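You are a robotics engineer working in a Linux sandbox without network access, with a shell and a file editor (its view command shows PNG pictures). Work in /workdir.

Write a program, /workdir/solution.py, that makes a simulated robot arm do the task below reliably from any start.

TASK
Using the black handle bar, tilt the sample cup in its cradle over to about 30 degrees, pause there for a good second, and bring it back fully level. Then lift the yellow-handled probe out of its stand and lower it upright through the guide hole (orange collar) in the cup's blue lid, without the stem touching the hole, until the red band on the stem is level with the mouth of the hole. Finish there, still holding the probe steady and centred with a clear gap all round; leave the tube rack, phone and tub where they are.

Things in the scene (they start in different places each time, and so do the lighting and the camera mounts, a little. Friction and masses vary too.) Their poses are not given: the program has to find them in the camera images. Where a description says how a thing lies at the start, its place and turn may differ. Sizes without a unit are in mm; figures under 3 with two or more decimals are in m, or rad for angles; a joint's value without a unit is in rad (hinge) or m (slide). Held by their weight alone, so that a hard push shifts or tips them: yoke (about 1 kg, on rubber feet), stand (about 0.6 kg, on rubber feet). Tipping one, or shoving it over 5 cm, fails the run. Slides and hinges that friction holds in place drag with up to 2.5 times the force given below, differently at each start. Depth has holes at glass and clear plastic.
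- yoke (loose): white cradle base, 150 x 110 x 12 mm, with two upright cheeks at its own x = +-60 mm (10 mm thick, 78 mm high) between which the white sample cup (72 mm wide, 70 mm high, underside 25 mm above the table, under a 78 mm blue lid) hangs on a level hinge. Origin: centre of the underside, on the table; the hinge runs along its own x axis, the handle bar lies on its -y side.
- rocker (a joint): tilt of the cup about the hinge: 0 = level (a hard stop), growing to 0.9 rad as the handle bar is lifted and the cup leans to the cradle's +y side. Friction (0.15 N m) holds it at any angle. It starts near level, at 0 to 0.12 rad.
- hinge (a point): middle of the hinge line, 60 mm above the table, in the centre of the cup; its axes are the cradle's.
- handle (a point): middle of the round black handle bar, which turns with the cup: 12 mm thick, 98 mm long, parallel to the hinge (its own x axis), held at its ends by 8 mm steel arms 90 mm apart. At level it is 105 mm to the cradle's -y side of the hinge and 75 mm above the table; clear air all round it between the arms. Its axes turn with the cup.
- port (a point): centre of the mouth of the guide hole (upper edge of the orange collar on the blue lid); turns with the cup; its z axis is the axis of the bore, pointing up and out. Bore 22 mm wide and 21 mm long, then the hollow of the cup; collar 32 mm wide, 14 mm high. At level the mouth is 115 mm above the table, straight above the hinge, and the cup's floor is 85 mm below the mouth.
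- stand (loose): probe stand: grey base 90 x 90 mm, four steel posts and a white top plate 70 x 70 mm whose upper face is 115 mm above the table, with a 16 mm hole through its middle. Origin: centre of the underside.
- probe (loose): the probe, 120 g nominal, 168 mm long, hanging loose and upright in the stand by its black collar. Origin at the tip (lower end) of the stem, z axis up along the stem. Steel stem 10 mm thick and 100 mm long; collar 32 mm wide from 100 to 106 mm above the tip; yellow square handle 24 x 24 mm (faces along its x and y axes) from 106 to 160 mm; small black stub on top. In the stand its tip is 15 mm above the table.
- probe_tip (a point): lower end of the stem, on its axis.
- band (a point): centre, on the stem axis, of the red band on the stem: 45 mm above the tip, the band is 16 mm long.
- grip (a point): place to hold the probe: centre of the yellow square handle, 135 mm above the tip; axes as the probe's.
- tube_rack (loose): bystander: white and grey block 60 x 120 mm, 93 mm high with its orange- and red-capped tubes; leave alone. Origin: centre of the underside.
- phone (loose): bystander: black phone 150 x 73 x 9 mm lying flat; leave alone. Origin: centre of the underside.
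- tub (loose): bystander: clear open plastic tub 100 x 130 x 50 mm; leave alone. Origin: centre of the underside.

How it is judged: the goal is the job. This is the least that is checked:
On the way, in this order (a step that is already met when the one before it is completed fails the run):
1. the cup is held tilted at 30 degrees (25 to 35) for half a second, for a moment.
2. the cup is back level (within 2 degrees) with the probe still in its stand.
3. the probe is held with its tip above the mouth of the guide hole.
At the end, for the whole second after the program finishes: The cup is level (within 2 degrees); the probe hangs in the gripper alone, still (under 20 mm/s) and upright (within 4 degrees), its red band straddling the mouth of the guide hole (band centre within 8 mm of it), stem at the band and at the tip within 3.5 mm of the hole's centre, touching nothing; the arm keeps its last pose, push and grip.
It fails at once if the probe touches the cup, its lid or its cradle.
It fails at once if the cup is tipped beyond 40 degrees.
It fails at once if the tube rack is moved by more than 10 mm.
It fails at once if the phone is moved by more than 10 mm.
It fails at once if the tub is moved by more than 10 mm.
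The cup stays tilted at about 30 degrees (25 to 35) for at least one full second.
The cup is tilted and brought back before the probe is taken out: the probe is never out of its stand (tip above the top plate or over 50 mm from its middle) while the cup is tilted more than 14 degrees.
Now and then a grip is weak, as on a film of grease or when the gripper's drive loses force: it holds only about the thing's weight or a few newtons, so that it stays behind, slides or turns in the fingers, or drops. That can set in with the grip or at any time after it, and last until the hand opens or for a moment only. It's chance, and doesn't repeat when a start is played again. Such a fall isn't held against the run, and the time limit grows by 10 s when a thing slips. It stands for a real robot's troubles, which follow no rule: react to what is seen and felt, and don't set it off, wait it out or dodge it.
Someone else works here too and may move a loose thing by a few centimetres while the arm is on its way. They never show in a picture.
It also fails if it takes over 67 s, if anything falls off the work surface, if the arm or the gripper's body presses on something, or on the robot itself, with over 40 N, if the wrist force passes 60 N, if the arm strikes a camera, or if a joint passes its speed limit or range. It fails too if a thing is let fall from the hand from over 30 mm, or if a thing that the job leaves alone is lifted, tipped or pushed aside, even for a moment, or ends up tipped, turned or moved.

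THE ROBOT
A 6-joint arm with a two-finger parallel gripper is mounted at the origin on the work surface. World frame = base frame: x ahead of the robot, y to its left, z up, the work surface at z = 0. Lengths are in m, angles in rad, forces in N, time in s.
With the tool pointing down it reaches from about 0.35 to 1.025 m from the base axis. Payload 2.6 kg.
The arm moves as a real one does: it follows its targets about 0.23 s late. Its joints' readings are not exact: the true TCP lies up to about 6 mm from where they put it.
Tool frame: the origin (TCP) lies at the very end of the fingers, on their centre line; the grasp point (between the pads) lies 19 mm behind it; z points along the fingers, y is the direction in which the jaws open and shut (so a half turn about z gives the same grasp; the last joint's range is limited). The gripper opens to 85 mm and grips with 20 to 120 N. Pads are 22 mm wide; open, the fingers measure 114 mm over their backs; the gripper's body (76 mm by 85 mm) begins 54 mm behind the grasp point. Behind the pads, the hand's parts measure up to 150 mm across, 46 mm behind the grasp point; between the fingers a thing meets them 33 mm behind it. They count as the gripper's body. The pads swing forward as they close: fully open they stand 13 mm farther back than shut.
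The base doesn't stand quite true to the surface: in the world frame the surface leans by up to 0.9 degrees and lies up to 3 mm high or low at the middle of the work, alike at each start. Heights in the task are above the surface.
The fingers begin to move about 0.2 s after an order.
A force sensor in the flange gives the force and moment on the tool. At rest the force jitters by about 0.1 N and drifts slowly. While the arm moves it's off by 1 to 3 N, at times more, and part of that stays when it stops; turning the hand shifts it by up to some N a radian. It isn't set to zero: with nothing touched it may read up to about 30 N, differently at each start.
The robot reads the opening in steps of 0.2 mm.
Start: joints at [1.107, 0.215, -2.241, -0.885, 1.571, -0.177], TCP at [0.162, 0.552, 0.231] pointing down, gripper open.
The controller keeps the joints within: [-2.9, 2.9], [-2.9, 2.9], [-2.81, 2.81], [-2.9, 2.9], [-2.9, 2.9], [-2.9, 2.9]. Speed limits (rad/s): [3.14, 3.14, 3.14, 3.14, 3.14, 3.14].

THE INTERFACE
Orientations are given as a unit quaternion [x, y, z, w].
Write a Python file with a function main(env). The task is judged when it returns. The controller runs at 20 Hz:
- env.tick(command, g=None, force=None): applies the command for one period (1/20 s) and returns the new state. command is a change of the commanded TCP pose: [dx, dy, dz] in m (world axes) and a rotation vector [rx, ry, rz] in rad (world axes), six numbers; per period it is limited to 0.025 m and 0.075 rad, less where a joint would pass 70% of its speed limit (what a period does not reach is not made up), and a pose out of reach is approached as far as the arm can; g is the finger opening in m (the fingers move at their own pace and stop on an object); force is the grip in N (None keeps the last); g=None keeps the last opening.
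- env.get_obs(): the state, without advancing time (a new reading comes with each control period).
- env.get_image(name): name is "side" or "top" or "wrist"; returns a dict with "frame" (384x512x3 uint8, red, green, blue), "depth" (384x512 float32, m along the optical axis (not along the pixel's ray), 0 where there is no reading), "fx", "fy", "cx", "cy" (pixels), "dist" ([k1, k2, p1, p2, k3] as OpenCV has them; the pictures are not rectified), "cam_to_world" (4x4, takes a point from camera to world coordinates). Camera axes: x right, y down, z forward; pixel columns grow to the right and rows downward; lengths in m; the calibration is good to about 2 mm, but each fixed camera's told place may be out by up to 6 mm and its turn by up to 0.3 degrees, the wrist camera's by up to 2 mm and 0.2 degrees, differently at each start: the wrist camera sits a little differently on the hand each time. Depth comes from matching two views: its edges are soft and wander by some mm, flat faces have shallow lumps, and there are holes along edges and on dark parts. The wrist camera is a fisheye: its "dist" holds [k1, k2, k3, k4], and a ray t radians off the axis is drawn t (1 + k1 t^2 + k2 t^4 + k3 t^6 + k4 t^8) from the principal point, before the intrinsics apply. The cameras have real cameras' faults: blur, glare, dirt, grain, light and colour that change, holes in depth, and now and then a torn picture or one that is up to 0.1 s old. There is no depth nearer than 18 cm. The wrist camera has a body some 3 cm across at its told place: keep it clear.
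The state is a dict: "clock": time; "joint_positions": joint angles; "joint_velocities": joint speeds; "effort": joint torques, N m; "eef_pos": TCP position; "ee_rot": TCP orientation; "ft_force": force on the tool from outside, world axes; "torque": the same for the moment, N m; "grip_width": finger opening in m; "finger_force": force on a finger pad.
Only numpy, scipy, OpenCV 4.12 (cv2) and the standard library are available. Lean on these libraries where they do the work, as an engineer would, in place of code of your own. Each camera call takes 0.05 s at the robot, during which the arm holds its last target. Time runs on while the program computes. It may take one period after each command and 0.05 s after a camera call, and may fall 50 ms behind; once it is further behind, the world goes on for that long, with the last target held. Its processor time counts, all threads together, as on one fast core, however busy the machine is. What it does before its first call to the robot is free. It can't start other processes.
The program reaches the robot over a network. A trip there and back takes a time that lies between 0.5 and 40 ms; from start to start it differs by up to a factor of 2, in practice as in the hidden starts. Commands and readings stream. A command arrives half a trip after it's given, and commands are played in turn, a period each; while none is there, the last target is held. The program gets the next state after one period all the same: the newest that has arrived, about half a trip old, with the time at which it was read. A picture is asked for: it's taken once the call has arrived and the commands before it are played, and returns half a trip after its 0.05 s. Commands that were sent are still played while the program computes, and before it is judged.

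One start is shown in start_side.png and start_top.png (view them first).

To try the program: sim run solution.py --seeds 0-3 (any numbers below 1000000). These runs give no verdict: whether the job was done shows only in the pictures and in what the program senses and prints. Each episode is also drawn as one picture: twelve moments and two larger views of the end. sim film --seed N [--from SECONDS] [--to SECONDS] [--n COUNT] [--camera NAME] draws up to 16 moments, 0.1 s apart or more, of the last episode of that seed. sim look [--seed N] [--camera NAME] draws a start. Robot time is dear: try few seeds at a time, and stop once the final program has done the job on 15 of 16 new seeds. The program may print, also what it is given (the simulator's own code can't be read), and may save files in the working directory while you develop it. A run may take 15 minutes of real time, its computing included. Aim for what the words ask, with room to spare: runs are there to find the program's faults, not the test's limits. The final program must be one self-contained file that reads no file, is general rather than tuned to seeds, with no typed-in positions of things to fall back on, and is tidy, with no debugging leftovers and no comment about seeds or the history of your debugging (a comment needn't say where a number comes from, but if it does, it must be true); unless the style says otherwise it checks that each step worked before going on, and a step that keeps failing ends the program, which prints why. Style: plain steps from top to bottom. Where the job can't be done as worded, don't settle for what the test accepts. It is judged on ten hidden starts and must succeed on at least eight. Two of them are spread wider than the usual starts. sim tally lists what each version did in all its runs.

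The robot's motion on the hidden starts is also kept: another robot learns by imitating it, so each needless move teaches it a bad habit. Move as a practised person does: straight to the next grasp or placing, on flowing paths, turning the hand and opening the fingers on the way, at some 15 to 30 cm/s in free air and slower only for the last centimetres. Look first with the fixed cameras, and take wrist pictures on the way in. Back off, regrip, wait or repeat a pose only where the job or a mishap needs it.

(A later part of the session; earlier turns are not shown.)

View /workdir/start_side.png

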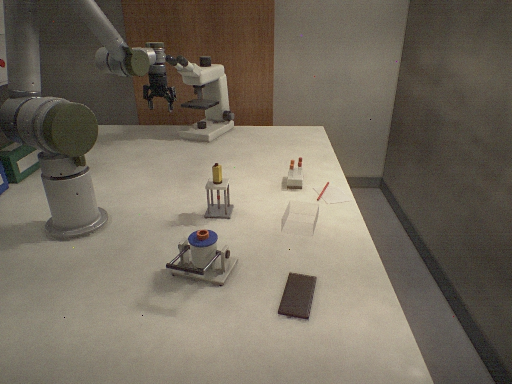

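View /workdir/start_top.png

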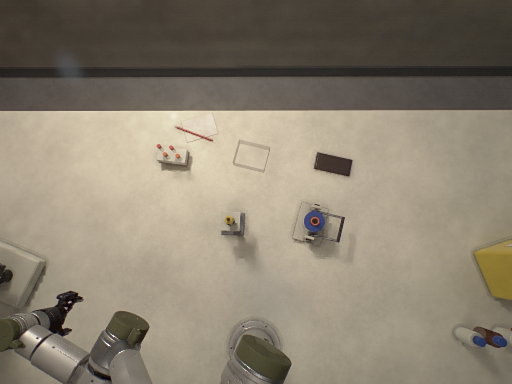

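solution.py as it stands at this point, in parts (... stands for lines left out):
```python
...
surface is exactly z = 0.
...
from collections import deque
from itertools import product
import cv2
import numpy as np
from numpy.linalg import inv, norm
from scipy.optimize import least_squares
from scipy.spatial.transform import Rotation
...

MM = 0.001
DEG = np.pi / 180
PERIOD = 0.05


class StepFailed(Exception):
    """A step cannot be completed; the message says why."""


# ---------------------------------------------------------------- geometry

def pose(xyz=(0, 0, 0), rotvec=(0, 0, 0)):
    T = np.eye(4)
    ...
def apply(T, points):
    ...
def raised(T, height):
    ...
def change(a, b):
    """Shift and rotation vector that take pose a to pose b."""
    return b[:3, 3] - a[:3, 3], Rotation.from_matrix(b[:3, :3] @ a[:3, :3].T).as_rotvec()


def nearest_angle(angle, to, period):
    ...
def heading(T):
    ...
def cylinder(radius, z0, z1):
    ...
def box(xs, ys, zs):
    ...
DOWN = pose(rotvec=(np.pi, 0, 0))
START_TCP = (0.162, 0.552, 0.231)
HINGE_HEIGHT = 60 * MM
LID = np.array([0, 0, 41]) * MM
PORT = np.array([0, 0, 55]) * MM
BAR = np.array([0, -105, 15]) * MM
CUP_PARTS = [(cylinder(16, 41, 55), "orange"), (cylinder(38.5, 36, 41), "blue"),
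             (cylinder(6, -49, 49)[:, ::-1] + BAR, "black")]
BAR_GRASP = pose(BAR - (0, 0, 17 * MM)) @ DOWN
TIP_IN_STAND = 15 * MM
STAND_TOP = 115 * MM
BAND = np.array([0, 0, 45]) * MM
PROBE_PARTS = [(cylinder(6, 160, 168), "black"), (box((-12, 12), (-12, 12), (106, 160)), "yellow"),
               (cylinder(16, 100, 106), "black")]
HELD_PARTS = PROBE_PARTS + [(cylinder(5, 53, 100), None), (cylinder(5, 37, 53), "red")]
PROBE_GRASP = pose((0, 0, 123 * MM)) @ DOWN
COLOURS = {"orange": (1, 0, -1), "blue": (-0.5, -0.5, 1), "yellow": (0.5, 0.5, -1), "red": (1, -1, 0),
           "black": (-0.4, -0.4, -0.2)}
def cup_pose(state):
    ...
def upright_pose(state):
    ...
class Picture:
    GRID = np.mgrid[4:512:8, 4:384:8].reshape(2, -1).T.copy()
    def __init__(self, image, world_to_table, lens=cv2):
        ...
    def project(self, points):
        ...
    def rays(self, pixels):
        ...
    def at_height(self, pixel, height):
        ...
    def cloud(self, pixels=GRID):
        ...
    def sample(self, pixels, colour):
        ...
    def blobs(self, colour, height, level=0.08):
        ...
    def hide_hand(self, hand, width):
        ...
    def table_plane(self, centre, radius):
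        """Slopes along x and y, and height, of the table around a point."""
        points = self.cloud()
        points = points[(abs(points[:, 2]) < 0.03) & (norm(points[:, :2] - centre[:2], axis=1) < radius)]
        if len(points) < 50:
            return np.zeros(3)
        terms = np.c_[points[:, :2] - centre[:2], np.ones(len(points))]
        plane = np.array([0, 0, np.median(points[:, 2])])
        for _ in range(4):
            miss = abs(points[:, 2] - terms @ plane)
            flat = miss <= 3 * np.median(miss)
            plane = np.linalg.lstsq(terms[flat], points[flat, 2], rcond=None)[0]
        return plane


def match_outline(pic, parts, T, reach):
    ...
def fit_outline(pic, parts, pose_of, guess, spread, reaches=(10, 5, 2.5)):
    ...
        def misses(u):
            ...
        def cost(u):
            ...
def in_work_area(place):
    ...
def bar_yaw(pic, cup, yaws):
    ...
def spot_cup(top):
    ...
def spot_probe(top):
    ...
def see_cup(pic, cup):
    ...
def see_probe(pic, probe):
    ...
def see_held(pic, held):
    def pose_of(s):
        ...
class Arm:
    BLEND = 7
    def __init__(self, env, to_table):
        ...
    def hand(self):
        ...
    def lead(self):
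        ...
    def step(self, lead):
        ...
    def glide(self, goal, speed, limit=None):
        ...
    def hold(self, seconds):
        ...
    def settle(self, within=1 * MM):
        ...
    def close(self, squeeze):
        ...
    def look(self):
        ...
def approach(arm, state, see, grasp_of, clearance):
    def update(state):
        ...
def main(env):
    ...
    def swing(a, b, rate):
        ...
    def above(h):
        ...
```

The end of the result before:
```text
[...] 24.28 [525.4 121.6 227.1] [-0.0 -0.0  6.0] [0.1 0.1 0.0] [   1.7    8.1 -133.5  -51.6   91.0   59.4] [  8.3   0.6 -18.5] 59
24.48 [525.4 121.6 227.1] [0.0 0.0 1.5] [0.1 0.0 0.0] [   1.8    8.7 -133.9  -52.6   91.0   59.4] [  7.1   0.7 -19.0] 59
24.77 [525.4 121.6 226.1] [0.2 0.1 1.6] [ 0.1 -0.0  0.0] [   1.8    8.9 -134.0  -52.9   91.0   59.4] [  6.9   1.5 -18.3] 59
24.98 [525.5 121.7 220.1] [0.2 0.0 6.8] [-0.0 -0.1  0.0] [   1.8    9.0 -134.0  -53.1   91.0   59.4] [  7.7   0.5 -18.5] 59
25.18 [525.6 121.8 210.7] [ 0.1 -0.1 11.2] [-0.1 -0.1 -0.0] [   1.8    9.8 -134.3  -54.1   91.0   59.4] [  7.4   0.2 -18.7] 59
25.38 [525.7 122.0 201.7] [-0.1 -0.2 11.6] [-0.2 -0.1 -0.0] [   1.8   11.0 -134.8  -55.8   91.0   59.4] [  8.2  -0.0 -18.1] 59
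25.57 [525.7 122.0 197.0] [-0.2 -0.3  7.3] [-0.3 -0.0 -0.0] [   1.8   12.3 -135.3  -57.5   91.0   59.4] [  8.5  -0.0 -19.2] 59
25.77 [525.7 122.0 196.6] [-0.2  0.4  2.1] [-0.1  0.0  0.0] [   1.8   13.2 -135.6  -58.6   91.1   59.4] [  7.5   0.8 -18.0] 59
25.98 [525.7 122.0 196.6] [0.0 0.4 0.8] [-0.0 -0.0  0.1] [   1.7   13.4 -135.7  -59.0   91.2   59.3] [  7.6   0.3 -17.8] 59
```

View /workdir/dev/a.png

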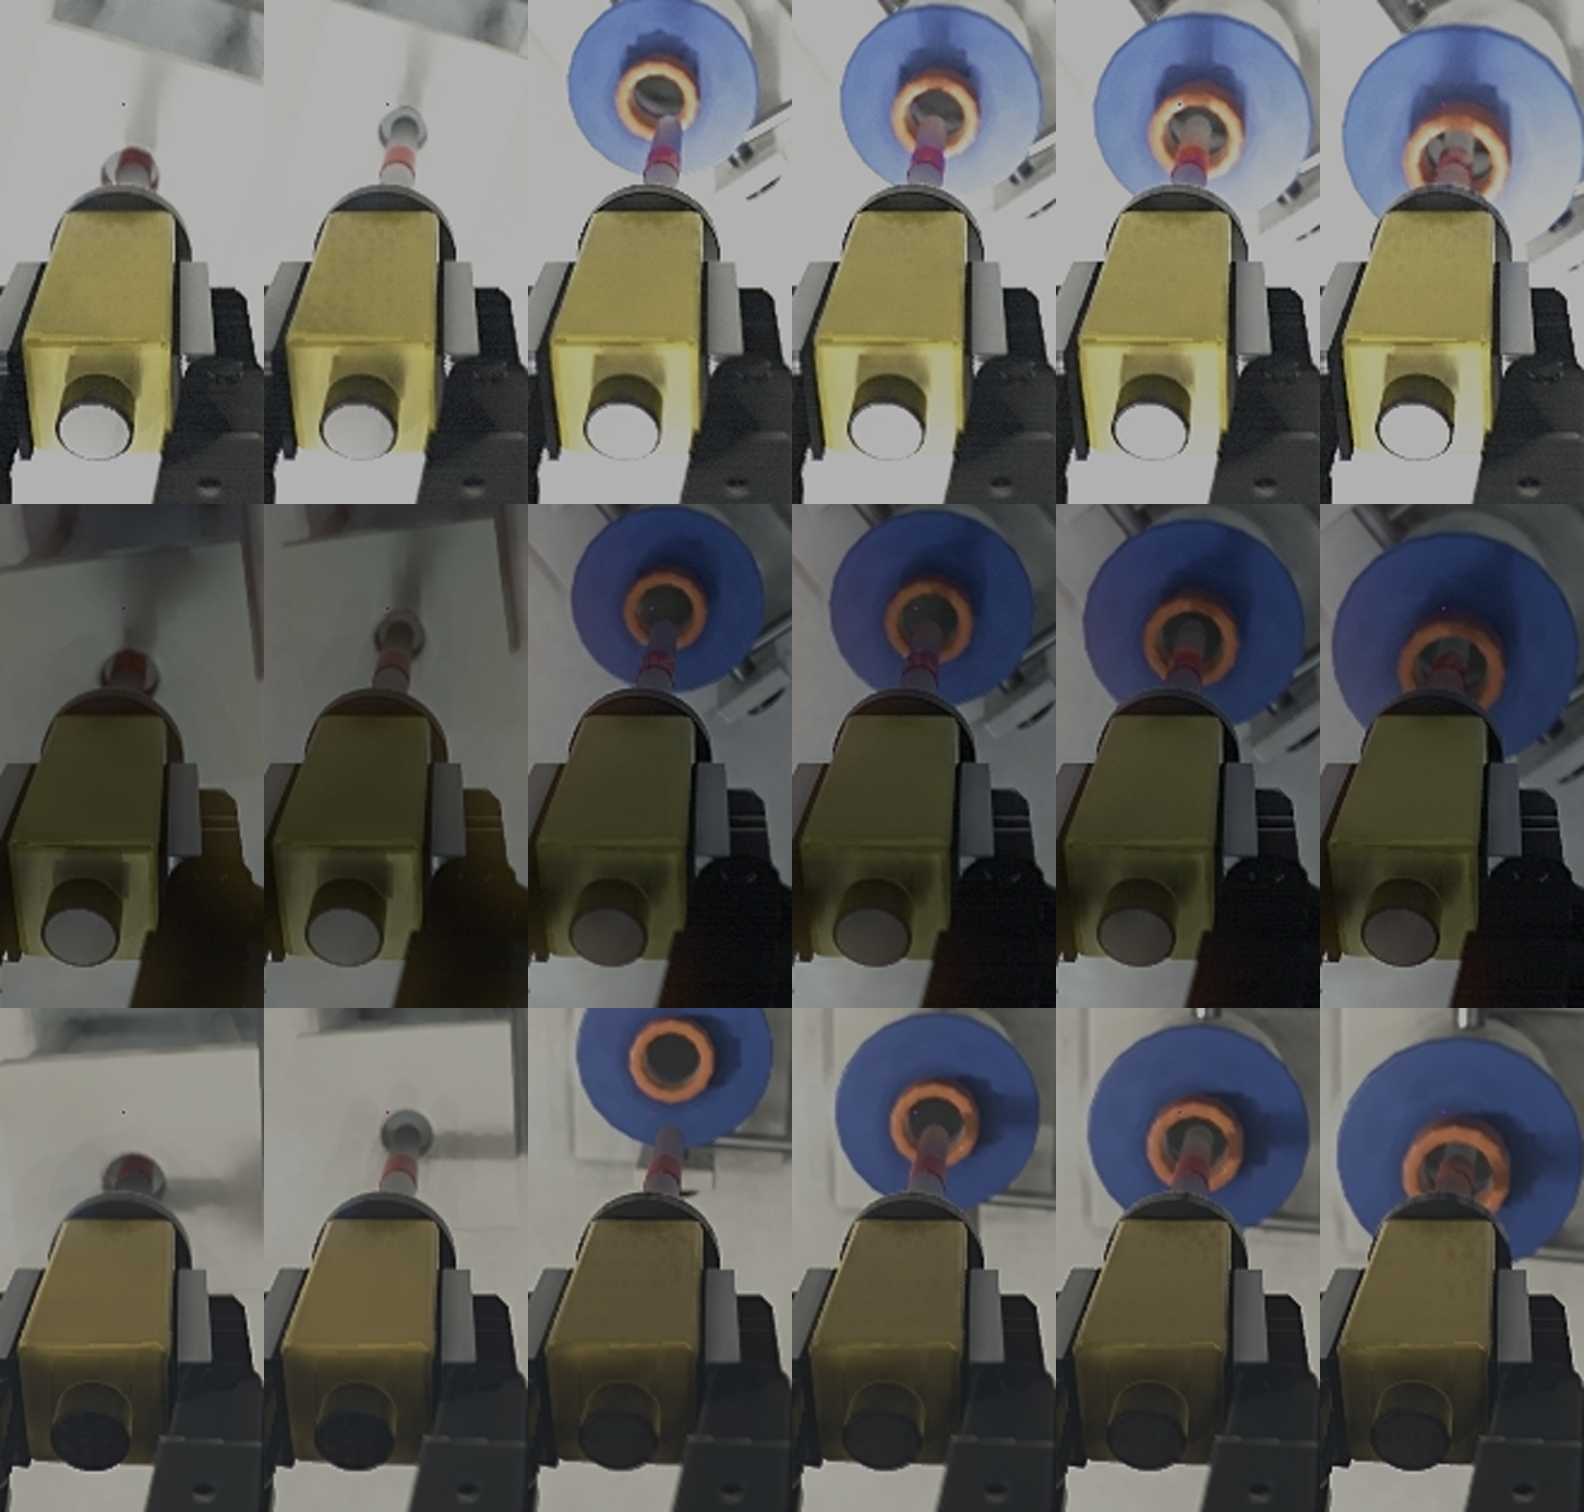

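```bash
cd /workdir; cat > solution.py <<'E'
"""Tilt the sample cup and level it again, then hold the probe in the cup's guide hole.

The top camera finds the cradle and the probe roughly. On the way in, the outlines of their known
shapes are fitted to wrist pictures. Poses are 4x4 matrices in the table frame: the world frame,
turned and raised a little so that the work surface is z = 0. The steps are listed in main().
"""
from collections import deque
from itertools import product

import cv2
import numpy as np
from numpy.linalg import inv, norm
from scipy.optimize import least_squares
from scipy.spatial.transform import Rotation

cv2.setNumThreads(1)

MM = 0.001
DEG = np.pi / 180
PERIOD = 0.05
TRIES = 3
TRAVEL_SPEED = 0.28


class StepFailed(Exception):
    """A step cannot be completed; the message says why."""


# ---------------------------------------------------------------- geometry

def pose(xyz=(0, 0, 0), rotvec=(0, 0, 0)):
    T = np.eye(4)
    T[:3, :3] = cv2.Rodrigues(np.array(rotvec, float))[0]
    T[:3, 3] = xyz
    return T


def apply(T, points):
    return np.asarray(points) @ T[:3, :3].T + T[:3, 3]


def raised(T, height):
    return pose((0, 0, height)) @ T


def backed_off(hand, distance):
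    return hand @ pose((0, 0, -distance))


def change(a, b):
    """Shift and rotation vector that take pose a to pose b."""
    return b[:3, 3] - a[:3, 3], Rotation.from_matrix(b[:3, :3] @ a[:3, :3].T).as_rotvec()


def bearing(vector):
    return np.arctan2(vector[1], vector[0])


def nearest_angle(angle, to, period):
    return to + (angle - to + period / 2) % period - period / 2


def cylinder(radius, z0, z1):
    """Corner points of an upright cylinder whose sizes are given in mm."""
    angles = np.linspace(0, 2 * np.pi, 40, endpoint=False)
    return MM * np.array([(radius * np.cos(a), radius * np.sin(a), z) for z in (z0, z1) for a in angles])


def box(xs, ys, zs):
    """Corner points of a box whose limits are given in mm."""
    return MM * np.array(list(product(xs, ys, zs)), float)


# ---------------------------------------------------------------- the things

DOWN = pose(rotvec=(np.pi, 0, 0))

# Weights on red, green and blue that make a part brighter than what lies around it.
COLOURS = {"orange": (1, 0, -1), "blue": (-0.5, -0.5, 1), "yellow": (0.5, 0.5, -1),
           "not yellow": (-0.5, -0.5, 0.8), "red": (1, -1, 0), "black": (-0.4, -0.4, -0.2)}

# The cup, from the middle of its hinge. Parts are convex solids, listed from front to back.
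HINGE_HEIGHT = 60 * MM
LID_HEIGHT = 101 * MM
PORT = np.array([0, 0, 55]) * MM
BAR = np.array([0, -105, 15]) * MM
CUP_PARTS = [(cylinder(16, 41, 55), "orange"), (cylinder(38.5, 36, 41), "blue"),
             (cylinder(6, -49, 49)[:, ::-1] + BAR, "black")]
TILT = 30 * DEG

# The probe, from its tip.
TIP_IN_STAND = 15 * MM
STAND_TOP = 115 * MM
BAND = 45 * MM
PINCH = 142 * MM  # a little above the handle's middle, so that the stub clears the palm
PROBE_PARTS = [(cylinder(6, 160, 168), "not yellow"), (box((-12, 12), (-12, 12), (106, 160)), "yellow"),
               (cylinder(16, 100, 106), "black")]
STEM_PARTS = [(cylinder(5, 53, 100), None), (cylinder(5.2, 37, 53), "red"), (cylinder(5, 0, 37), None)]
CARRY_HEIGHT = 160 * MM  # of the tip; it clears the cup even if the handle slides to the fingertips
PAD_CENTRE = 19 * MM  # behind the TCP


def cup_pose(cup):
    """Pose of the cup from [x, y, z, yaw, tilt]."""
    return pose(cup[:3], (0, 0, cup[3])) @ pose(rotvec=(-cup[4], 0, 0))


def tilted(cup, tilt):
    return np.r_[cup[:4], tilt]


def bar_grasp(cup):
    return cup_pose(cup) @ pose(BAR - (0, 0, 17 * MM)) @ DOWN


def probe_pose(probe):
    """Pose of the upright probe from [x, y, z, yaw] of its tip."""
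    return pose(probe[:3], (0, 0, probe[3]))


def held_pose(held):
    """Pose of the probe in the hand from [x, y, z, pitch] of its pinch point; the pads fix the rest."""
    return pose(held[:3], (0, held[3], 0)) @ DOWN @ pose((0, 0, -PINCH))


def probe_grasp(probe, held=(0, 0, -PAD_CENTRE, 0)):
    """Pose of the hand that has the probe upright at [x, y, z, yaw]."""
    return probe_pose(probe) @ inv(held_pose(held))


# ---------------------------------------------------------------- seeing

class Picture:
    """A colour and depth picture, white-balanced on the table, with its camera model."""

    GRID = np.mgrid[4:512:8, 4:384:8].reshape(2, -1).T.copy()

    def __init__(self, image, to_table, fisheye=False):
        self.fisheye = fisheye
        self.K = np.array([[image["fx"], 0, image["cx"]], [0, image["fy"], image["cy"]], [0, 0, 1]])
        self.dist = np.array(image["dist"], float)
        self.camera = to_table @ np.array(image["cam_to_world"])
        self.to_camera = inv(self.camera)
        self.depth = image["depth"]
        rgb = cv2.GaussianBlur(image["frame"].astype(np.float32), (0, 0), 0.8)
        self.rgb = rgb / (np.median(rgb[130:240:4, 60:450:4], axis=(0, 1)) + 1)
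        self.hidden = np.zeros(self.depth.shape, np.uint8)
        self.hand = None

    def project(self, points):
        local = apply(self.to_camera, np.reshape(points, (-1, 3)))[:, None]
        if self.fisheye:
            pixels = cv2.fisheye.distortPoints(local[..., :2] / np.maximum(local[..., 2:], 0.01), self.K, self.dist)
        else:
            pixels = cv2.projectPoints(local, np.zeros(3), np.zeros(3), self.K, self.dist)[0]
        return pixels.reshape(np.shape(points)[:-1] + (2,))

    def rays(self, pixels):
        lens = cv2.fisheye if self.fisheye else cv2
        flat = lens.undistortPoints(np.array(pixels, float).reshape(-1, 1, 2), self.K, self.dist)[:, 0]
        return np.c_[flat, np.ones(len(flat))] @ self.camera[:3, :3].T

    def sample(self, pixels, colour):
        channel = cv2.transform(self.rgb, np.float32([COLOURS[colour]]))
        return cv2.remap(channel, np.float32(pixels), None, cv2.INTER_LINEAR, borderMode=cv2.BORDER_REPLICATE)

    def hide(self, T, solids):
        """Leave what lies behind these solids out of later fits."""
        for solid in solids:
            hull = cv2.convexHull(self.project(apply(T, solid)).astype(np.int32))
            cv2.fillConvexPoly(self.hidden, hull, 1)
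            cv2.polylines(self.hidden, [hull], True, 1, 5)

    def blobs(self, colour, height):
        """Place and size of each patch of a colour, taken to lie at a height; the largest first."""
        mask = cv2.transform(self.rgb, np.float32([COLOURS[colour]]) - 0.07) > 0.025
        _, _, stats, centres = cv2.connectedComponentsWithStats(np.uint8(mask & (self.hidden == 0)))
        found = []
        for count, centre in zip(stats[1:, cv2.CC_STAT_AREA], centres[1:]):
            if count >= 10:
                eye, ray = self.camera[:3, 3], self.rays(centre)[0]
                depth = (height - eye[2]) / ray[2]
                found.append((eye + depth * ray, np.sqrt(count) * depth / self.K[0, 0]))
        return sorted(found, key=lambda blob: -blob[1])

    def table_plane(self, centre, radius=0.22):
        """Slopes along x and y, and height, of the table around a point."""
        depth = self.depth[self.GRID[:, 1], self.GRID[:, 0]]
        points = self.camera[:3, 3] + self.rays(self.GRID) * depth[:, None]
        points = points[(abs(points[:, 2]) < 0.03) & (norm(points[:, :2] - centre[:2], axis=1) < radius)]
        if len(points) < 50:
            return np.zeros(3)
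        terms = np.c_[points[:, :2] - centre[:2], np.ones(len(points))]
        plane = np.array([0, 0, np.median(points[:, 2])])
        for _ in range(4):
            miss = abs(points[:, 2] - terms @ plane)
            flat = miss <= 3 * np.median(miss)
            plane = np.linalg.lstsq(terms[flat], points[flat, 2], rcond=None)[0]
        return plane


def outline(pic, parts, T):
    """For each visible part at pose T: its colour, points on its silhouette, their outward normals."""
    hidden = pic.hidden.copy()
    for solid, colour in parts:
        local = apply(pic.to_camera @ T, solid)
        if local[:, 2].min() < 0.02:
            continue
        ring = solid[cv2.convexHull(np.float32(local[:, :2] / local[:, 2:]), returnPoints=False)[:, 0]]
        ring = np.vstack([ring, ring[:1]])
        arc = np.r_[0, np.cumsum(norm(np.diff(pic.project(apply(T, ring)), axis=0), axis=1))]
        spots = np.linspace(0, arc[-1], int(np.clip(arc[-1] / 3, 36, 110)), endpoint=False)
        points = np.column_stack([np.interp(spots, arc, axis) for axis in ring.T])
        pixels = pic.project(apply(T, points))
        along = np.roll(pixels, -1, axis=0) - np.roll(pixels, 1, axis=0)
        normals = along[:, ::-1] * (1, -1) / norm(along, axis=1, keepdims=True)

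        pixels = np.round(pixels).astype(np.int32)
        seen = ((pixels > 4) & (pixels < np.array(hidden.shape[::-1]) - 5)).all(axis=1)
        seen[seen] = hidden[pixels[seen, 1], pixels[seen, 0]] == 0
        cv2.fillPoly(hidden, [pixels], 1)
        if colour and seen.any():
            cv2.polylines(hidden, [pixels], True, 1, 3)
            yield colour, points[seen], normals[seen]


def search(pic, parts, T, candidates):
    """Index of the candidate pose, all of them near T, whose outline shows the most contrast."""
    scores = np.zeros(len(candidates))
    for colour, points, normals in outline(pic, parts, T):
        pixels = pic.project(points[::3] @ candidates[:, :3, :3].transpose(0, 2, 1) + candidates[:, None, :3, 3])
        contrast = pic.sample(pixels - 4 * normals[::3], colour) - pic.sample(pixels + 4 * normals[::3], colour)
        scores += np.tanh(contrast / 0.2).sum(axis=1)
    return scores.argmax()


def search_shift(pic, parts, T):
    """How far the thing expected at pose T has been moved over the table, to a few mm."""
    shifts = box(range(-54, 55, 3), range(-54, 55, 3), [0])
    candidates = np.tile(T, (len(shifts), 1, 1))
    candidates[:, :3, 3] += shifts
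    return shifts[search(pic, parts, T, candidates)]


def find_edges(pic, parts, T, reach):
    """Outline points, their normals, the edge within reach pixels of each, and whether it is sharp."""
    steps = np.arange(-reach - 1, reach + 1.1, 0.5)
    rows = []
    for colour, points, normals in outline(pic, parts, T):
        pixels = pic.project(apply(T, points))
        profile = pic.sample(pixels[:, None] + steps[:, None] * normals[:, None], colour)
        fall = profile[:, :-2] - profile[:, 2:]
        best = fall[:, 1:-1].argmax(axis=1) + 1
        before, peak, after = (fall[np.arange(len(best)), best + k] for k in (-1, 0, 1))
        offset = steps[best + 1] + 0.25 * (after - before) / np.maximum(2 * peak - before - after, 1e-6)
        sharp = (peak >= np.maximum(before, after)) & (peak > max(0.015, 0.3 * np.median(peak)))
        rows.append((points, normals, pixels + offset[:, None] * normals, sharp))
    return [np.concatenate(column) for column in zip(*rows)]


def fit(pic, parts, pose_of, guess, spread):
    """Fit the outline to the picture. Returns the share of it that lies on edges, and the state."""
    guess, spread = np.array(guess), np.array(spread)
    step = np.zeros(len(guess))
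    for reach in (10, 5, 2.5):
        found = find_edges(pic, parts, pose_of(guess + step * spread), reach)
        if not found or found[3].sum() < 25:
            return 0.0, guess
        points, normals, edges = (column[found[3]] for column in found[:3])

        def misses(u):
            return ((pic.project(apply(pose_of(guess + u * spread), points)) - edges) * normals).sum(axis=1)

        def residuals(u):
            """Edge misses under a Cauchy loss, then the plain pull towards the guess."""
            scale = reach / 5
            miss = misses(u) / scale
            return np.r_[0.7 * scale * np.sign(miss) * np.sqrt(np.log1p(miss ** 2)), u]

        step = least_squares(residuals, step, xtol=1e-2, ftol=1e-3, max_nfev=12).x
    return np.sum(abs(misses(step)) < 1.5) / len(found[3]), guess + step * spread


def best_fit(pic, parts, pose_of, guesses, spread):
    """The first good fit among several guesses, or else the best of them."""
    best = (-1.0, None)
    for guess in guesses:
        best = max(best, fit(pic, parts, pose_of, guess, spread), key=lambda result: result[0])
        if best[0] > 0.8:
            break
    return best


def spot(pic, colour, height, smallest, largest):
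    """Place of a patch of this colour and size in front of the robot, or None."""
    for place, size in pic.blobs(colour, height):
        if smallest < size < largest and 0.25 < norm(place[:2]) < 1.0 and abs(bearing(place)) < 60 * DEG:
            return place
    return None


def bar_yaw(top, cup):
    """The cradle's yaw: the one that puts the handle bar on a dark line in the top picture."""
    yaws = np.arange(-180, 180, 3) * DEG
    patch = BAR + MM * np.array([[(x, y, 0) for x in range(-45, 46, 10)] for y in range(-21, 22, 3)])
    points = np.concatenate([apply(cup_pose([*cup[:3], yaw, cup[4]]), patch) for yaw in yaws])
    light = np.log(0.1 - top.sample(top.project(points), "black")).reshape(len(yaws), len(patch), -1)
    ridge = np.minimum(light[:, :-8], light[:, 8:]) - light[:, 4:-4]
    return yaws[np.percentile(ridge, 30, axis=2).max(axis=1).argmax()]


def fit_cup(pic, cup, tilt_spread):
    """The cup's state refined in a wrist picture, or None if it is not there."""
    quality, state = fit(pic, CUP_PARTS, cup_pose, cup, (0.01, 0.01, 0.1 * MM, 0.2, tilt_spread))
    return state if quality > 0.6 else None


def see_cup(pic, cup):
    """Find the cup again, even if it was moved. Close up, too little shows to revise the tilt."""
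    guess = cup.copy()
    guess[2] = HINGE_HEIGHT + pic.table_plane(cup)[2]
    guess[:3] += search_shift(pic, CUP_PARTS, cup_pose(guess))
    whole_view = norm(change(pic.hand, bar_grasp(guess))[0]) > 0.06
    return fit_cup(pic, guess, 0.05 if whole_view else 1e-4)


def see_tilt(pic, cup):
    """Find the cup, in its known place, at whatever tilt it has."""
    cups = [tilted(cup, tilt) for tilt in np.arange(-4, 40) * DEG]
    best = search(pic, CUP_PARTS, cup_pose(cup), np.array([cup_pose(c) for c in cups]))
    return fit_cup(pic, cups[best], 0.2)


def see_probe(pic, probe):
    """Find the probe in its stand again, even if the stand was moved."""
    guess = probe.copy()
    guess[2] = TIP_IN_STAND + pic.table_plane(probe)[2]
    guess[:3] += search_shift(pic, PROBE_PARTS, probe_pose(guess))
    guesses = [guess + (0, 0, 0, turn) for turn in (0, -30 * DEG, 30 * DEG)]
    quality, state = best_fit(pic, PROBE_PARTS, probe_pose, guesses, (0.01, 0.01, 0.3 * MM, 0.5))
    state[3] = nearest_angle(state[3], probe[3], 90 * DEG)
    return state if quality > 0.55 else None


def see_held(pic, held, parts):
    """The probe's state in the hand, even if it slid or turned, or None if it is not seen there."""
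    def pose_of(state):
        return pic.hand @ held_pose(state)

    spread = (1 * MM, 2 * MM, 4 * MM, 0.05)
    quality, state = fit(pic, parts, pose_of, held, spread)
    if quality < 0.7:
        slips = [held + (0, 0, slide * MM, turn * DEG) for slide in range(-4, 35, 2) for turn in range(-21, 22, 3)]
        best = search(pic, parts, pose_of(held), np.array([pose_of(slip) for slip in slips]))
        quality, state = best_fit(pic, parts, pose_of, [state, slips[best]], spread)
    return state if quality > 0.5 else None


# ---------------------------------------------------------------- moving

class Arm:
    """Moves a lead pose along straight lines and commands its running mean, which rounds the corners."""

    START_TCP = (0.162, 0.552, 0.231)  # the controller's first target
    BLEND = 7  # periods in the running mean
    LAG = 5  # periods by which the arm follows its targets

    def __init__(self, env, to_table):
        self.env, self.to_table = env, to_table
        self.state = env.get_obs()
        self.hand_in_camera = inv(to_table @ np.array(env.get_image("wrist")["cam_to_world"])) @ self.hand
        self.sent = to_table @ pose(self.START_TCP, (0, 0, bearing(self.hand[:, 0]))) @ DOWN
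        self.leads = deque([self.sent] * self.BLEND, self.BLEND)
        self.targets = deque([self.sent] * (self.LAG + 1), self.LAG + 1)
        self.trim = np.zeros(3)
        self.opening = self.squeeze = None

    @property
    def hand(self):
        return self.to_table @ pose(self.state["eef_pos"], Rotation.from_quat(self.state["ee_rot"]).as_rotvec())

    @property
    def lead(self):
        return self.leads[-1]

    @property
    def force(self):
        return np.array(self.state["ft_force"])

    @property
    def width(self):
        return self.state["grip_width"]

    def step(self, lead, in_contact=False):
        """One period. In contact the arm stays some mm off its target, which a trim takes up."""
        self.leads.append(lead)
        leads = np.array(self.leads)
        target = pose(leads[:, :3, 3].mean(axis=0), Rotation.from_matrix(leads[:, :3, :3]).mean().as_rotvec())
        if in_contact:
            self.trim = np.clip(self.trim + 0.12 * change(self.hand, self.targets[0])[0], -7 * MM, 7 * MM)
        else:
            self.trim *= 0.8
        trimmed = pose(self.trim) @ target
        command = np.array(change(self.sent, trimmed)) @ self.to_table[:3, :3]
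        self.state = self.env.tick(command.ravel(), g=self.opening, force=self.squeeze)
        self.sent = trimmed
        self.targets.append(target)

    def glide(self, goal, speed, share=1.0, until=lambda: False):
        """Lead towards a goal, or a share of the way. False if cut short by the condition."""
        start = self.lead
        shift, turn = share * np.array(change(start, goal))
        count = int(max(norm(shift) / speed, norm(turn) / 1.1) / PERIOD) + 1
        for done in np.arange(1, count + 1) / count:
            lead = pose(rotvec=turn * done) @ start
            lead[:3, 3] = start[:3, 3] + shift * done
            self.step(lead)
            if until():
                self.halt()
                return False
        return True

    def halt(self):
        """Drop the motion that is still to come and stay where the arm is now."""
        self.leads.extend([self.targets[0]] * self.BLEND)

    def hold(self, seconds, in_contact=False):
        for _ in range(round(seconds / PERIOD)):
            self.step(self.lead, in_contact)

    def arrive(self, within):
        """Let the hand catch up with the lead."""
        for _ in range(25):
            if norm(change(self.hand, self.lead)[0]) < within:
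                return
            self.step(self.lead)

    def close(self, squeeze):
        """Close the fingers and return the opening at which they stop."""
        self.opening, self.squeeze = 0.0, squeeze
        widths = [self.width]
        for _ in range(40):
            self.step(self.lead)
            widths.append(self.width)
            if widths[-1] < widths[0] - 2 * MM and np.ptp(widths[-3:]) < 0.5 * MM:
                break
        return self.width

    def open(self, opening, in_contact=False):
        """Open the fingers and return as soon as they have let go."""
        clear = min(self.width + 10 * MM, opening - 2 * MM)
        self.opening = opening
        for _ in range(20):
            if self.width > clear:
                return
            self.step(self.lead, in_contact)

    def look(self):
        """A wrist picture, with the hand's pose at that moment and the gripper masked out."""
        pic = Picture(self.env.get_image("wrist"), self.to_table, fisheye=True)
        self.state = self.env.get_obs()
        pic.hand = pic.camera @ self.hand_in_camera
        pic.hide(pic.hand, [box((-30, 30), (-80, 80), (-90, -64))])
        for side in (-1, 1):
            inner = side * self.width / 2 / MM
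            pic.hide(pic.hand, [box((-13, 13), (inner, inner + side * 15), (-45, 0)),
                                box((-21, 21), (inner, side * 80), (-90, -36))])
        return pic


def reach_for(arm, state, see, grasp_of, gaps):
    """Come down on a thing through the given gaps, looking at each. Returns its state at the grasp."""
    arm.glide(backed_off(grasp_of(state), gaps[0]), TRAVEL_SPEED)
    free = arm.force
    stage = 0
    for _ in range(TRIES * (len(gaps) + 2)):
        seen = see(arm.look(), state)
        state = state if seen is None else seen
        aside = norm((inv(arm.lead) @ grasp_of(state))[:2, 3])
        if gaps[stage] == 0 and seen is not None and aside < 8 * MM:
            arm.glide(grasp_of(state), 0.05)
            return state
        if gaps[stage] < 0.06 and (seen is None or aside > 8 * MM):
            stage = sum(gap >= 0.06 for gap in gaps) - 1  # lost or moved: line up again, clear of it
        else:
            stage += 1
        speed = 0.07 + 1.2 * gaps[stage]
        if not arm.glide(backed_off(grasp_of(state), gaps[stage]), speed, until=lambda: arm.force[2] > free[2] + 8):
            stage = 1
            arm.glide(backed_off(grasp_of(state), gaps[stage]), 0.15)
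        if gaps[stage] == 0:
            arm.arrive(10 * MM)
    raise StepFailed("the wrist camera cannot line the hand up on the thing to be grasped")


# ---------------------------------------------------------------- the steps

def survey(env):
    """Find the table's plane, the cup and the probe with the fixed cameras."""
    middle = np.array([0.55, 0, 0])
    for _ in range(2 * TRIES):
        images = [env.get_image(name) for name in ("top", "side")]
        dx, dy, height = np.mean([Picture(image, np.eye(4)).table_plane(middle, 0.4) for image in images], axis=0)
        to_table = pose(middle) @ inv(pose(middle + (0, 0, height), (dy, -dx, 0)))
        top, side = (Picture(image, to_table) for image in images)
        lid = spot(top, "blue", LID_HEIGHT, 40 * MM, 85 * MM)
        handle = spot(top, "yellow", TIP_IN_STAND + PINCH, 12 * MM, 45 * MM)
        if lid is None:
            lid = spot(side, "blue", LID_HEIGHT, 25 * MM, 70 * MM)
        if handle is None:
            handle = spot(side, "yellow", TIP_IN_STAND + 133 * MM, 20 * MM, 55 * MM)
        if lid is not None and handle is not None:
            cup = np.array([*lid[:2], HINGE_HEIGHT, 0, 3 * DEG])
            cup[3] = bar_yaw(top, cup)
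            return to_table, cup, np.array([*handle[:2], TIP_IN_STAND, bearing(handle)])
    raise StepFailed("the fixed cameras do not show the blue lid and the yellow handle")


def grasp_bar(arm, cup):
    """Take hold of the handle bar. Returns the cup's state and the force reading of the free hand."""
    for _ in range(TRIES):
        arm.opening = 60 * MM
        cup = reach_for(arm, cup, see_cup, bar_grasp, (0.17, 0.11, 0.06, 0.03, 0))
        arm.hold(PERIOD)
        free = arm.force
        if 8 * MM < arm.close(30) < 16 * MM:
            return cup, free
        cup = leave_bar(arm, cup)
    raise StepFailed("the fingers keep missing the handle bar")


def leave_bar(arm, cup):
    """Let go of the bar, rise clear of it and see how the cup was left."""
    arm.open(60 * MM, in_contact=True)
    arm.glide(backed_off(arm.lead, 0.17), TRAVEL_SPEED)
    for _ in range(2 * TRIES):
        seen = see_tilt(arm.look(), cup)
        if seen is not None:
            return seen
        arm.hold(0.1)
    raise StepFailed("the cup is not to be seen after letting go of its bar")


def swing(arm, cup, grip, start, end):
    """Lead the hand round the hinge, turning it with the cup."""
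    for tilt in np.linspace(start, end, int(abs(end - start) / (25 * DEG * PERIOD)) + 2)[1:]:
        arm.step(cup_pose(tilted(cup, tilt)) @ grip, in_contact=True)


def tilt_cup(arm, cup):
    """Tilt the cup and pause there. Ends holding the bar; returns what grasp_bar returns."""
    for _ in range(TRIES):
        cup, free = grasp_bar(arm, cup)
        before = see_tilt(arm.look(), cup)
        swing(arm, cup, inv(cup_pose(cup)) @ arm.lead, cup[4], TILT)
        arm.hold(0.8, in_contact=True)
        # A close view misjudges the tilt itself, but not by how much it has changed.
        bias = 0 if before is None else before[4] - cup[4]
        cup = tilted(cup, TILT)
        tilts = []
        for _ in range(3):
            seen = see_tilt(arm.look(), cup)
            if arm.width < 8 * MM:
                break
            if seen is not None:
                tilts.append(seen[4] - bias)
            arm.hold(0.3, in_contact=True)
        else:
            if tilts and abs(np.median(tilts) - TILT) < 3.5 * DEG:
                print(f"cup held at {np.median(tilts) / DEG:.1f} degrees")
                return cup, free
        print("the bar slipped while tilting; taking it again")
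        cup = leave_bar(arm, cup)
    raise StepFailed("the cup does not follow the hand to 30 degrees")


def lower_to_stop(arm, cup, free):
    """Swing the cup back, the last degrees slowly, until its hard stop is felt."""
    grip = inv(cup_pose(cup)) @ arm.lead
    slow_from = min(cup[4], 3 * DEG)
    swing(arm, cup, grip, cup[4], slow_from)
    pushes = []
    for tilt in np.arange(slow_from, -5.5 * DEG, -3 * DEG * PERIOD):
        arm.step(cup_pose(tilted(cup, tilt)) @ grip, in_contact=True)
        pushes.append(arm.force[2] - free[2])
        if len(pushes) > 8:
            friction = np.clip(np.median(pushes[-14:-3]), 3, 5.5)
            if min(pushes[-2:]) > friction + 3:
                arm.halt()
                return True
    return False


def level_cup(arm, cup, free):
    """Bring the cup back onto its stop and let go of the bar."""
    for attempt in range(TRIES):
        if attempt:
            print("the cup is not level yet; taking the bar again")
            cup, free = grasp_bar(arm, cup)
        felt = lower_to_stop(arm, cup, free)
        cup = leave_bar(arm, tilted(cup, 0))
        if cup[4] < (3 if felt else 0.5) * DEG:
            print(f"cup level: stop {'felt' if felt else 'not felt'}, seen at {cup[4] / DEG:.1f} degrees")
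            return tilted(cup, 0)
    raise StepFailed("the cup does not come back level")


class Slipped(Exception):
    """The probe has moved in the fingers, or has left them."""


class Hold:
    """How the probe sits in the hand, kept up to date from wrist pictures."""

    def __init__(self, arm, held):
        self.arm = arm
        self.views = deque([np.array(held)], 5)

    @property
    def state(self):
        return np.median(self.views, axis=0)

    def gone(self):
        return self.arm.width < 18 * MM

    def check(self, parts=PROBE_PARTS + STEM_PARTS):
        """Make sure the probe has not moved. Returns the picture, with the probe masked out."""
        seen = None
        for _ in range(TRIES):
            pic = self.arm.look()
            if self.gone():
                break
            last, seen = seen, see_held(pic, self.state, parts)
            if seen is None:
                continue
            moved = seen - self.state
            if norm(moved[:3]) < 3.5 * MM and abs(moved[3]) < 3 * DEG:
                self.views.append(seen)
                pic.hide(pic.hand @ held_pose(self.state), [solid for solid, _ in PROBE_PARTS + STEM_PARTS])
                return pic
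            if last is not None:
                self.views = deque([seen], 5)
                break
        raise Slipped

    def carry(self, tip, yaw, speed, share=1.0):
        """Lead the upright probe's tip towards a point."""
        if not self.arm.glide(probe_grasp([*tip, yaw], self.state), speed, share, until=self.gone):
            raise Slipped


def grasp_probe(arm, probe):
    """Take hold of the probe in its stand. Returns where it stood and how it is held."""
    for _ in range(TRIES):
        arm.opening = 60 * MM
        probe = reach_for(arm, probe, see_probe, probe_grasp, (0.12, 0.085, 0.05, 0))
        if 21 * MM < arm.close(60) < 27 * MM:
            x, _, z = apply(inv(arm.hand) @ probe_pose(probe), (0, 0, PINCH))
            held = see_held(arm.look(), np.array([x, 0, z, 0]), PROBE_PARTS)
            return probe, Hold(arm, (x, 0, z, 0) if held is None else held)
        arm.open(60 * MM)
        arm.glide(backed_off(arm.lead, 0.1), TRAVEL_SPEED)
    raise StepFailed("the fingers keep missing the probe's handle")


def lift_probe(hold, stand):
    """Draw the probe straight up out of its stand."""
    arm = hold.arm
    for rise, speed in ((0.06, 0.13), (CARRY_HEIGHT - TIP_IN_STAND - 0.06, 0.17)):
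        if not arm.glide(raised(arm.lead, rise), speed, until=hold.gone):
            raise Slipped
        hold.check(PROBE_PARTS)
    arm.arrive(CARRY_HEIGHT - STAND_TOP)


def insert_probe(hold, cup, yaw):
    """Carry the probe over the guide hole, line it up and lower it until the band is in the mouth."""
    arm = hold.arm

    def lead_tip(height, speed, share=1.0):
        hold.carry(apply(cup_pose(cup), PORT) + (0, 0, height), yaw, speed, share)

    def measure():
        """Look again. Returns the tip's and the band's offsets from the mouth, or None."""
        nonlocal cup
        pic = hold.check()
        seen = see_cup(pic, cup)
        if seen is None:
            return None
        cup = seen
        return apply(pic.hand @ held_pose(hold.state), [(0, 0, 0), (0, 0, BAND)]) - apply(cup_pose(cup), PORT)

    above = CARRY_HEIGHT - HINGE_HEIGHT - PORT[2]
    lead_tip(above, TRAVEL_SPEED)
    measure()
    lead_tip(25 * MM, 0.06)
    measure()
    for _ in range(2 * TRIES):
        lead_tip(10 * MM, 0.05)
        arm.arrive(8 * MM)
        offsets = measure()
        if offsets is not None and norm(offsets[:, :2], axis=1).max() < 1.5 * MM:
            break
        arm.hold(0.15)
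    else:
        raise StepFailed("the probe cannot be lined up with the guide hole")

    lead_tip(-25 * MM, 0.06)
    measure()
    for _ in range(2 * TRIES):
        lead_tip(-BAND, 0.05)
        arm.hold(0.3)
        arm.arrive(1 * MM)
        offsets = measure()
        if offsets is not None and norm(offsets[:, :2], axis=1).max() < 1.5 * MM and abs(offsets[1, 2]) < 2.5 * MM:
            print(f"probe in place: band at {np.round(offsets[1] / MM, 1)} mm from the mouth's centre")
            return
    raise StepFailed("the probe does not come to rest centred in the guide hole")


def put_back(hold, stand):
    """After a slip: hang the probe in its stand if it is still in the hand, and open for a fresh grip."""
    arm = hold.arm
    arm.halt()
    tip = (arm.hand @ held_pose(hold.state))[:3, 3]
    try:
        if not hold.gone():
            if tip[2] > STAND_TOP - 10 * MM or norm(tip[:2] - stand[:2]) > 20 * MM:
                hold.carry((*tip[:2], CARRY_HEIGHT), stand[3], 0.1)
                hold.carry((*stand[:2], CARRY_HEIGHT), stand[3], 0.2)
                hold.carry((*stand[:2], STAND_TOP + 15 * MM), stand[3], 0.1)
                arm.arrive(3 * MM)
            hold.carry(stand[:3] + (0, 0, 3 * MM), stand[3], 0.1)
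            arm.arrive(3 * MM)
    except Slipped:
        pass
    arm.open(60 * MM)
    arm.glide(raised(arm.lead, max(0, 0.25 - arm.lead[2, 3])), TRAVEL_SPEED)


def place_probe(arm, cup, stand):
    for _ in range(TRIES):
        stand, hold = grasp_probe(arm, stand)
        try:
            lift_probe(hold, stand)
            insert_probe(hold, cup, stand[3])
            return
        except Slipped:
            print("the probe slipped; taking it again")
            put_back(hold, stand)
    raise StepFailed("the probe keeps slipping")


def main(env):
    try:
        to_table, cup, probe = survey(env)
        arm = Arm(env, to_table)
        cup, free = tilt_cup(arm, cup)
        cup = level_cup(arm, cup, free)
        place_probe(arm, cup, probe)
    except StepFailed as reason:
        print(f"stopped: {reason}")
E
cat > dev/trace.py <<'E'

def _tr(name):
    f=globals()[name]
    def g(pic,*a):
        _Q.clear();r=f(pic,*a)
        print(name,'z%.0f'%(pic.hand[2,3]*1e3),None if r is None else (np.round(r[:3]/MM,1).tolist(),np.round(r[3:]/DEG,1).tolist()),_Q);return r
    globals()[name]=g
_Q=[];_fit=fit
def fit(*a):
    r=_fit(*a);_Q.append(round(float(r[0]),2));return r
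for n in [n for n in globals() if n.startswith('see_')]: _tr(n)
E
cat > dev/t3.py <<'E'
import sys,pickle,glob,time
exec(open('solution.py').read()+open('dev/trace.py').read())
for f in sorted(glob.glob('dev/r1/*')):
    L=pickle.load(open(f,'rb'));I=[x for k,x in enumerate(L['img']) if k<2 or x[0]=='wrist']
    class E:
        k=-1
        def get_image(s,n): s.k+=1;return I[s.k][1]
        def get_obs(s): return I[s.k][2]
    e=E();t=time.time();T,cup,pr=survey(e);arm=Arm(e,T);print(f,time.time()-t);held=np.array([0,0,-.019,0]);t=time.time()
    for k in range(24):
        p=arm.look()
        if k<5: r=see_cup(p,cup);cup=cup if r is None else r
        elif k<11: see_tilt(p,tilted(cup,.5 if k==6 else 0))
        elif k<16: r=see_probe(p,pr);pr=pr if r is None else r
        else:
            r=see_held(p,held,PROBE_PARTS+(STEM_PARTS if k>18 else []));held=held if r is None else r
            if k>19: p.hide(p.hand@held_pose(held),[s for s,_ in PROBE_PARTS+STEM_PARTS]);see_cup(p,cup)
    print((time.time()-t)/24)
E
OPENBLAS_NUM_THREADS=1 python3 dev/t3.py
```

```text
dev/r1/run_122332.pkl 0.03947734832763672
see_cup z234 ([522.7, 117.3, 65.2], [-23.1, 0.3]) [0.73]
see_cup z201 ([522.3, 117.9, 64.6], [-22.9, 0.7]) [0.74]
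see_cup z149 ([521.9, 117.3, 64.0], [-23.0, 1.3]) [0.76]
see_cup z86 None [0.6]
see_cup z58 None [0.59]
see_tilt z51 ([523.2, 121.4, 64.0], [-24.8, -5.4]) [0.96]
see_tilt z112 ([524.0, 122.9, 63.9], [-25.9, 31.0]) [0.91]
see_tilt z61 ([527.3, 119.6, 64.0], [-24.3, 1.1]) [0.94]
see_tilt z60 ([527.0, 119.5, 64.0], [-24.1, 1.0]) [0.9]
see_tilt z59 ([525.2, 120.4, 63.9], [-22.8, -0.3]) [0.92]
see_tilt z92 ([526.0, 118.8, 64.0], [-23.0, 1.7]) [0.96]
see_probe z245 ([500.2, -246.8, 20.6], [-59.1]) [0.91]
see_probe z214 ([500.5, -246.6, 20.1], [-54.8]) [0.9]
see_probe z199 ([500.2, -246.0, 19.9], [-56.5]) [0.97]
see_probe z164 ([500.4, -245.6, 19.7], [-64.1]) [0.67, 0.7, 0.55]
see_probe z145 ([500.6, -245.9, 19.5], [-58.4]) [0.75, 0.47, 0.73]
see_held z143 ([-0.1, 0.4, -18.5], [-0.1]) [0.82]
see_held z148 ([-0.3, -0.4, -11.1], [-5.2]) [0.65, 0.64, 0.97]
see_held z191 ([-0.3, -0.5, -10.5], [-5.3]) [0.92]
see_held z235 ([-1.1, -0.4, -15.9], [0.1]) [0.89]
see_held z271 ([-1.3, -0.2, -16.5], [0.8]) [0.89]
see_cup z271 ([525.5, 118.7, 64.9], [-22.3, 4.4]) [0.86]
see_held z254 ([-1.5, -0.0, -16.2], [0.8]) [0.93]
see_cup z254 ([525.4, 118.9, 64.7], [-22.3, 4.4]) [0.85]
see_held z229 ([-1.7, 0.0, -16.2], [1.2]) [0.82]
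see_cup z229 ([525.2, 118.8, 64.5], [-22.3, 4.7]) [0.86]
see_held z198 ([-1.8, -0.3, -15.2], [0.6]) [0.79]
see_cup z198 ([524.9, 118.8, 64.2], [-22.2, 4.9]) [0.89]
0.025103092193603516
dev/r1/run_124423.pkl 0.02411198616027832
see_cup z238 ([554.7, -160.5, 67.5], [19.3, 5.7]) [0.91]
see_cup z211 ([555.1, -160.3, 67.2], [19.5, 7.1]) [0.94]
see_cup z163 ([554.9, -159.9, 66.8], [19.4, 6.9]) [0.95]
see_cup z99 ([555.4, -159.4, 66.2], [18.9, 6.9]) [0.86]
see_cup z72 ([556.1, -158.5, 66.3], [18.1, 6.9]) [0.85]
see_tilt z71 ([553.9, -155.9, 66.3], [18.2, 3.9]) [0.96]
see_tilt z117 ([554.3, -154.9, 66.3], [17.5, 31.5]) [0.98]
see_tilt z61 ([552.8, -153.7, 66.3], [17.4, -2.2]) [0.96]
see_tilt z59 ([552.5, -153.4, 66.3], [17.4, -2.1]) [0.96]
see_tilt z63 ([552.6, -153.5, 66.3], [17.7, -1.9]) [0.93]
see_tilt z98 ([552.5, -154.5, 66.3], [18.1, -1.2]) [0.9]
see_probe z250 ([508.1, 122.9, 22.1], [-22.4]) [0.54, 0.55, 0.58]
see_probe z236 ([509.2, 116.8, 22.2], [-13.5]) [0.66, 0.67, 0.71]
see_probe z188 ([508.3, 115.6, 21.9], [-14.5]) [0.82]
see_probe z166 ([509.2, 115.8, 21.8], [-18.1]) [0.76, 0.75, 0.53]
see_probe z147 ([509.3, 115.8, 21.6], [-18.8]) [0.82]
see_held z145 ([-0.0, -1.5, -19.0], [0.2]) [0.9]
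see_held z149 ([-0.1, -2.1, -18.5], [-0.2]) [0.76]
see_held z192 ([-0.2, -1.8, -18.4], [0.1]) [0.8]
see_held z237 ([-0.2, -1.9, -18.5], [0.3]) [0.87]
see_held z275 ([-0.3, -1.8, -19.0], [0.6]) [0.95]
see_cup z275 ([554.6, -156.0, 68.0], [18.6, 1.3]) [0.93]
see_held z257 ([-0.3, -1.9, -18.9], [0.6]) [0.9]
see_cup z257 ([554.5, -156.0, 68.0], [18.6, 1.3]) [0.92]
see_held z232 ([-0.8, -1.8, -18.5], [1.1]) [0.66, 0.66, 0.64]
see_cup z232 ([554.4, -155.9, 67.8], [18.6, 1.2]) [0.91]
see_held z202 ([-0.7, -2.1, -17.1], [0.1]) [0.82]
see_cup z202 ([554.3, -155.8, 67.7], [18.6, 1.3]) [0.91]
0.024571120738983154
dev/r1/run_124970.pkl 0.019072771072387695
see_cup z235 ([571.7, 199.9, 60.6], [-19.9, 4.4]) [0.92]
see_cup z212 ([571.2, 200.0, 60.1], [-19.7, 6.5]) [0.96]
see_cup z153 ([587.7, 191.1, 59.7], [-19.8, 6.5]) [0.91]
see_cup z92 ([586.6, 191.5, 59.6], [-19.4, 6.5]) [0.72]
see_cup z73 None [0.56]
see_tilt z61 ([587.2, 192.6, 59.6], [-19.8, 3.3]) [0.96]
see_tilt z109 ([586.3, 192.4, 59.6], [-19.9, 31.8]) [0.99]
see_tilt z54 ([588.3, 192.5, 59.6], [-20.5, -0.5]) [0.96]
see_tilt z53 ([587.9, 192.7, 59.6], [-20.3, -0.8]) [1.0]
see_tilt z55 ([588.0, 192.6, 59.6], [-20.4, -0.7]) [0.98]
see_tilt z90 ([587.9, 192.2, 59.6], [-20.2, 0.2]) [0.86]
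see_probe z246 ([439.1, -75.3, 16.5], [-13.1]) [0.83]
see_probe z236 ([439.9, -76.3, 16.4], [-17.3]) [0.97]
see_probe z201 ([439.6, -76.3, 16.1], [-16.9]) [0.97]
see_probe z163 ([439.5, -76.3, 15.7], [-17.7]) [0.97]
see_probe z141 ([439.4, -76.1, 15.4], [-18.9]) [0.98]
see_held z139 ([-0.1, 0.1, -19.7], [0.6]) [0.87]
see_held z144 ([-0.2, -0.2, -18.5], [0.0]) [0.82]
see_held z181 ([-0.3, -0.4, -17.8], [-0.4]) [0.71]
see_held z229 ([-0.4, -0.0, -18.9], [0.7]) [0.92]
see_held z268 ([-0.3, -0.0, -19.3], [0.7]) [0.93]
see_cup z268 ([587.5, 192.2, 60.5], [-20.2, 1.2]) [0.93]
see_held z249 ([-0.3, -0.1, -19.2], [0.6]) [0.78]
see_cup z249 ([587.1, 192.7, 60.3], [-20.1, 1.2]) [0.92]
see_held z224 ([-0.5, 0.0, -19.3], [0.9]) [0.56, 0.59, 0.59]
see_cup z224 ([587.0, 192.8, 60.2], [-20.1, 1.2]) [0.91]
see_held z194 ([-0.3, -0.1, -18.6], [0.3]) [0.79]
see_cup z194 ([586.7, 192.9, 60.1], [-20.2, 1.1]) [0.93]
0.022285858790079754
```

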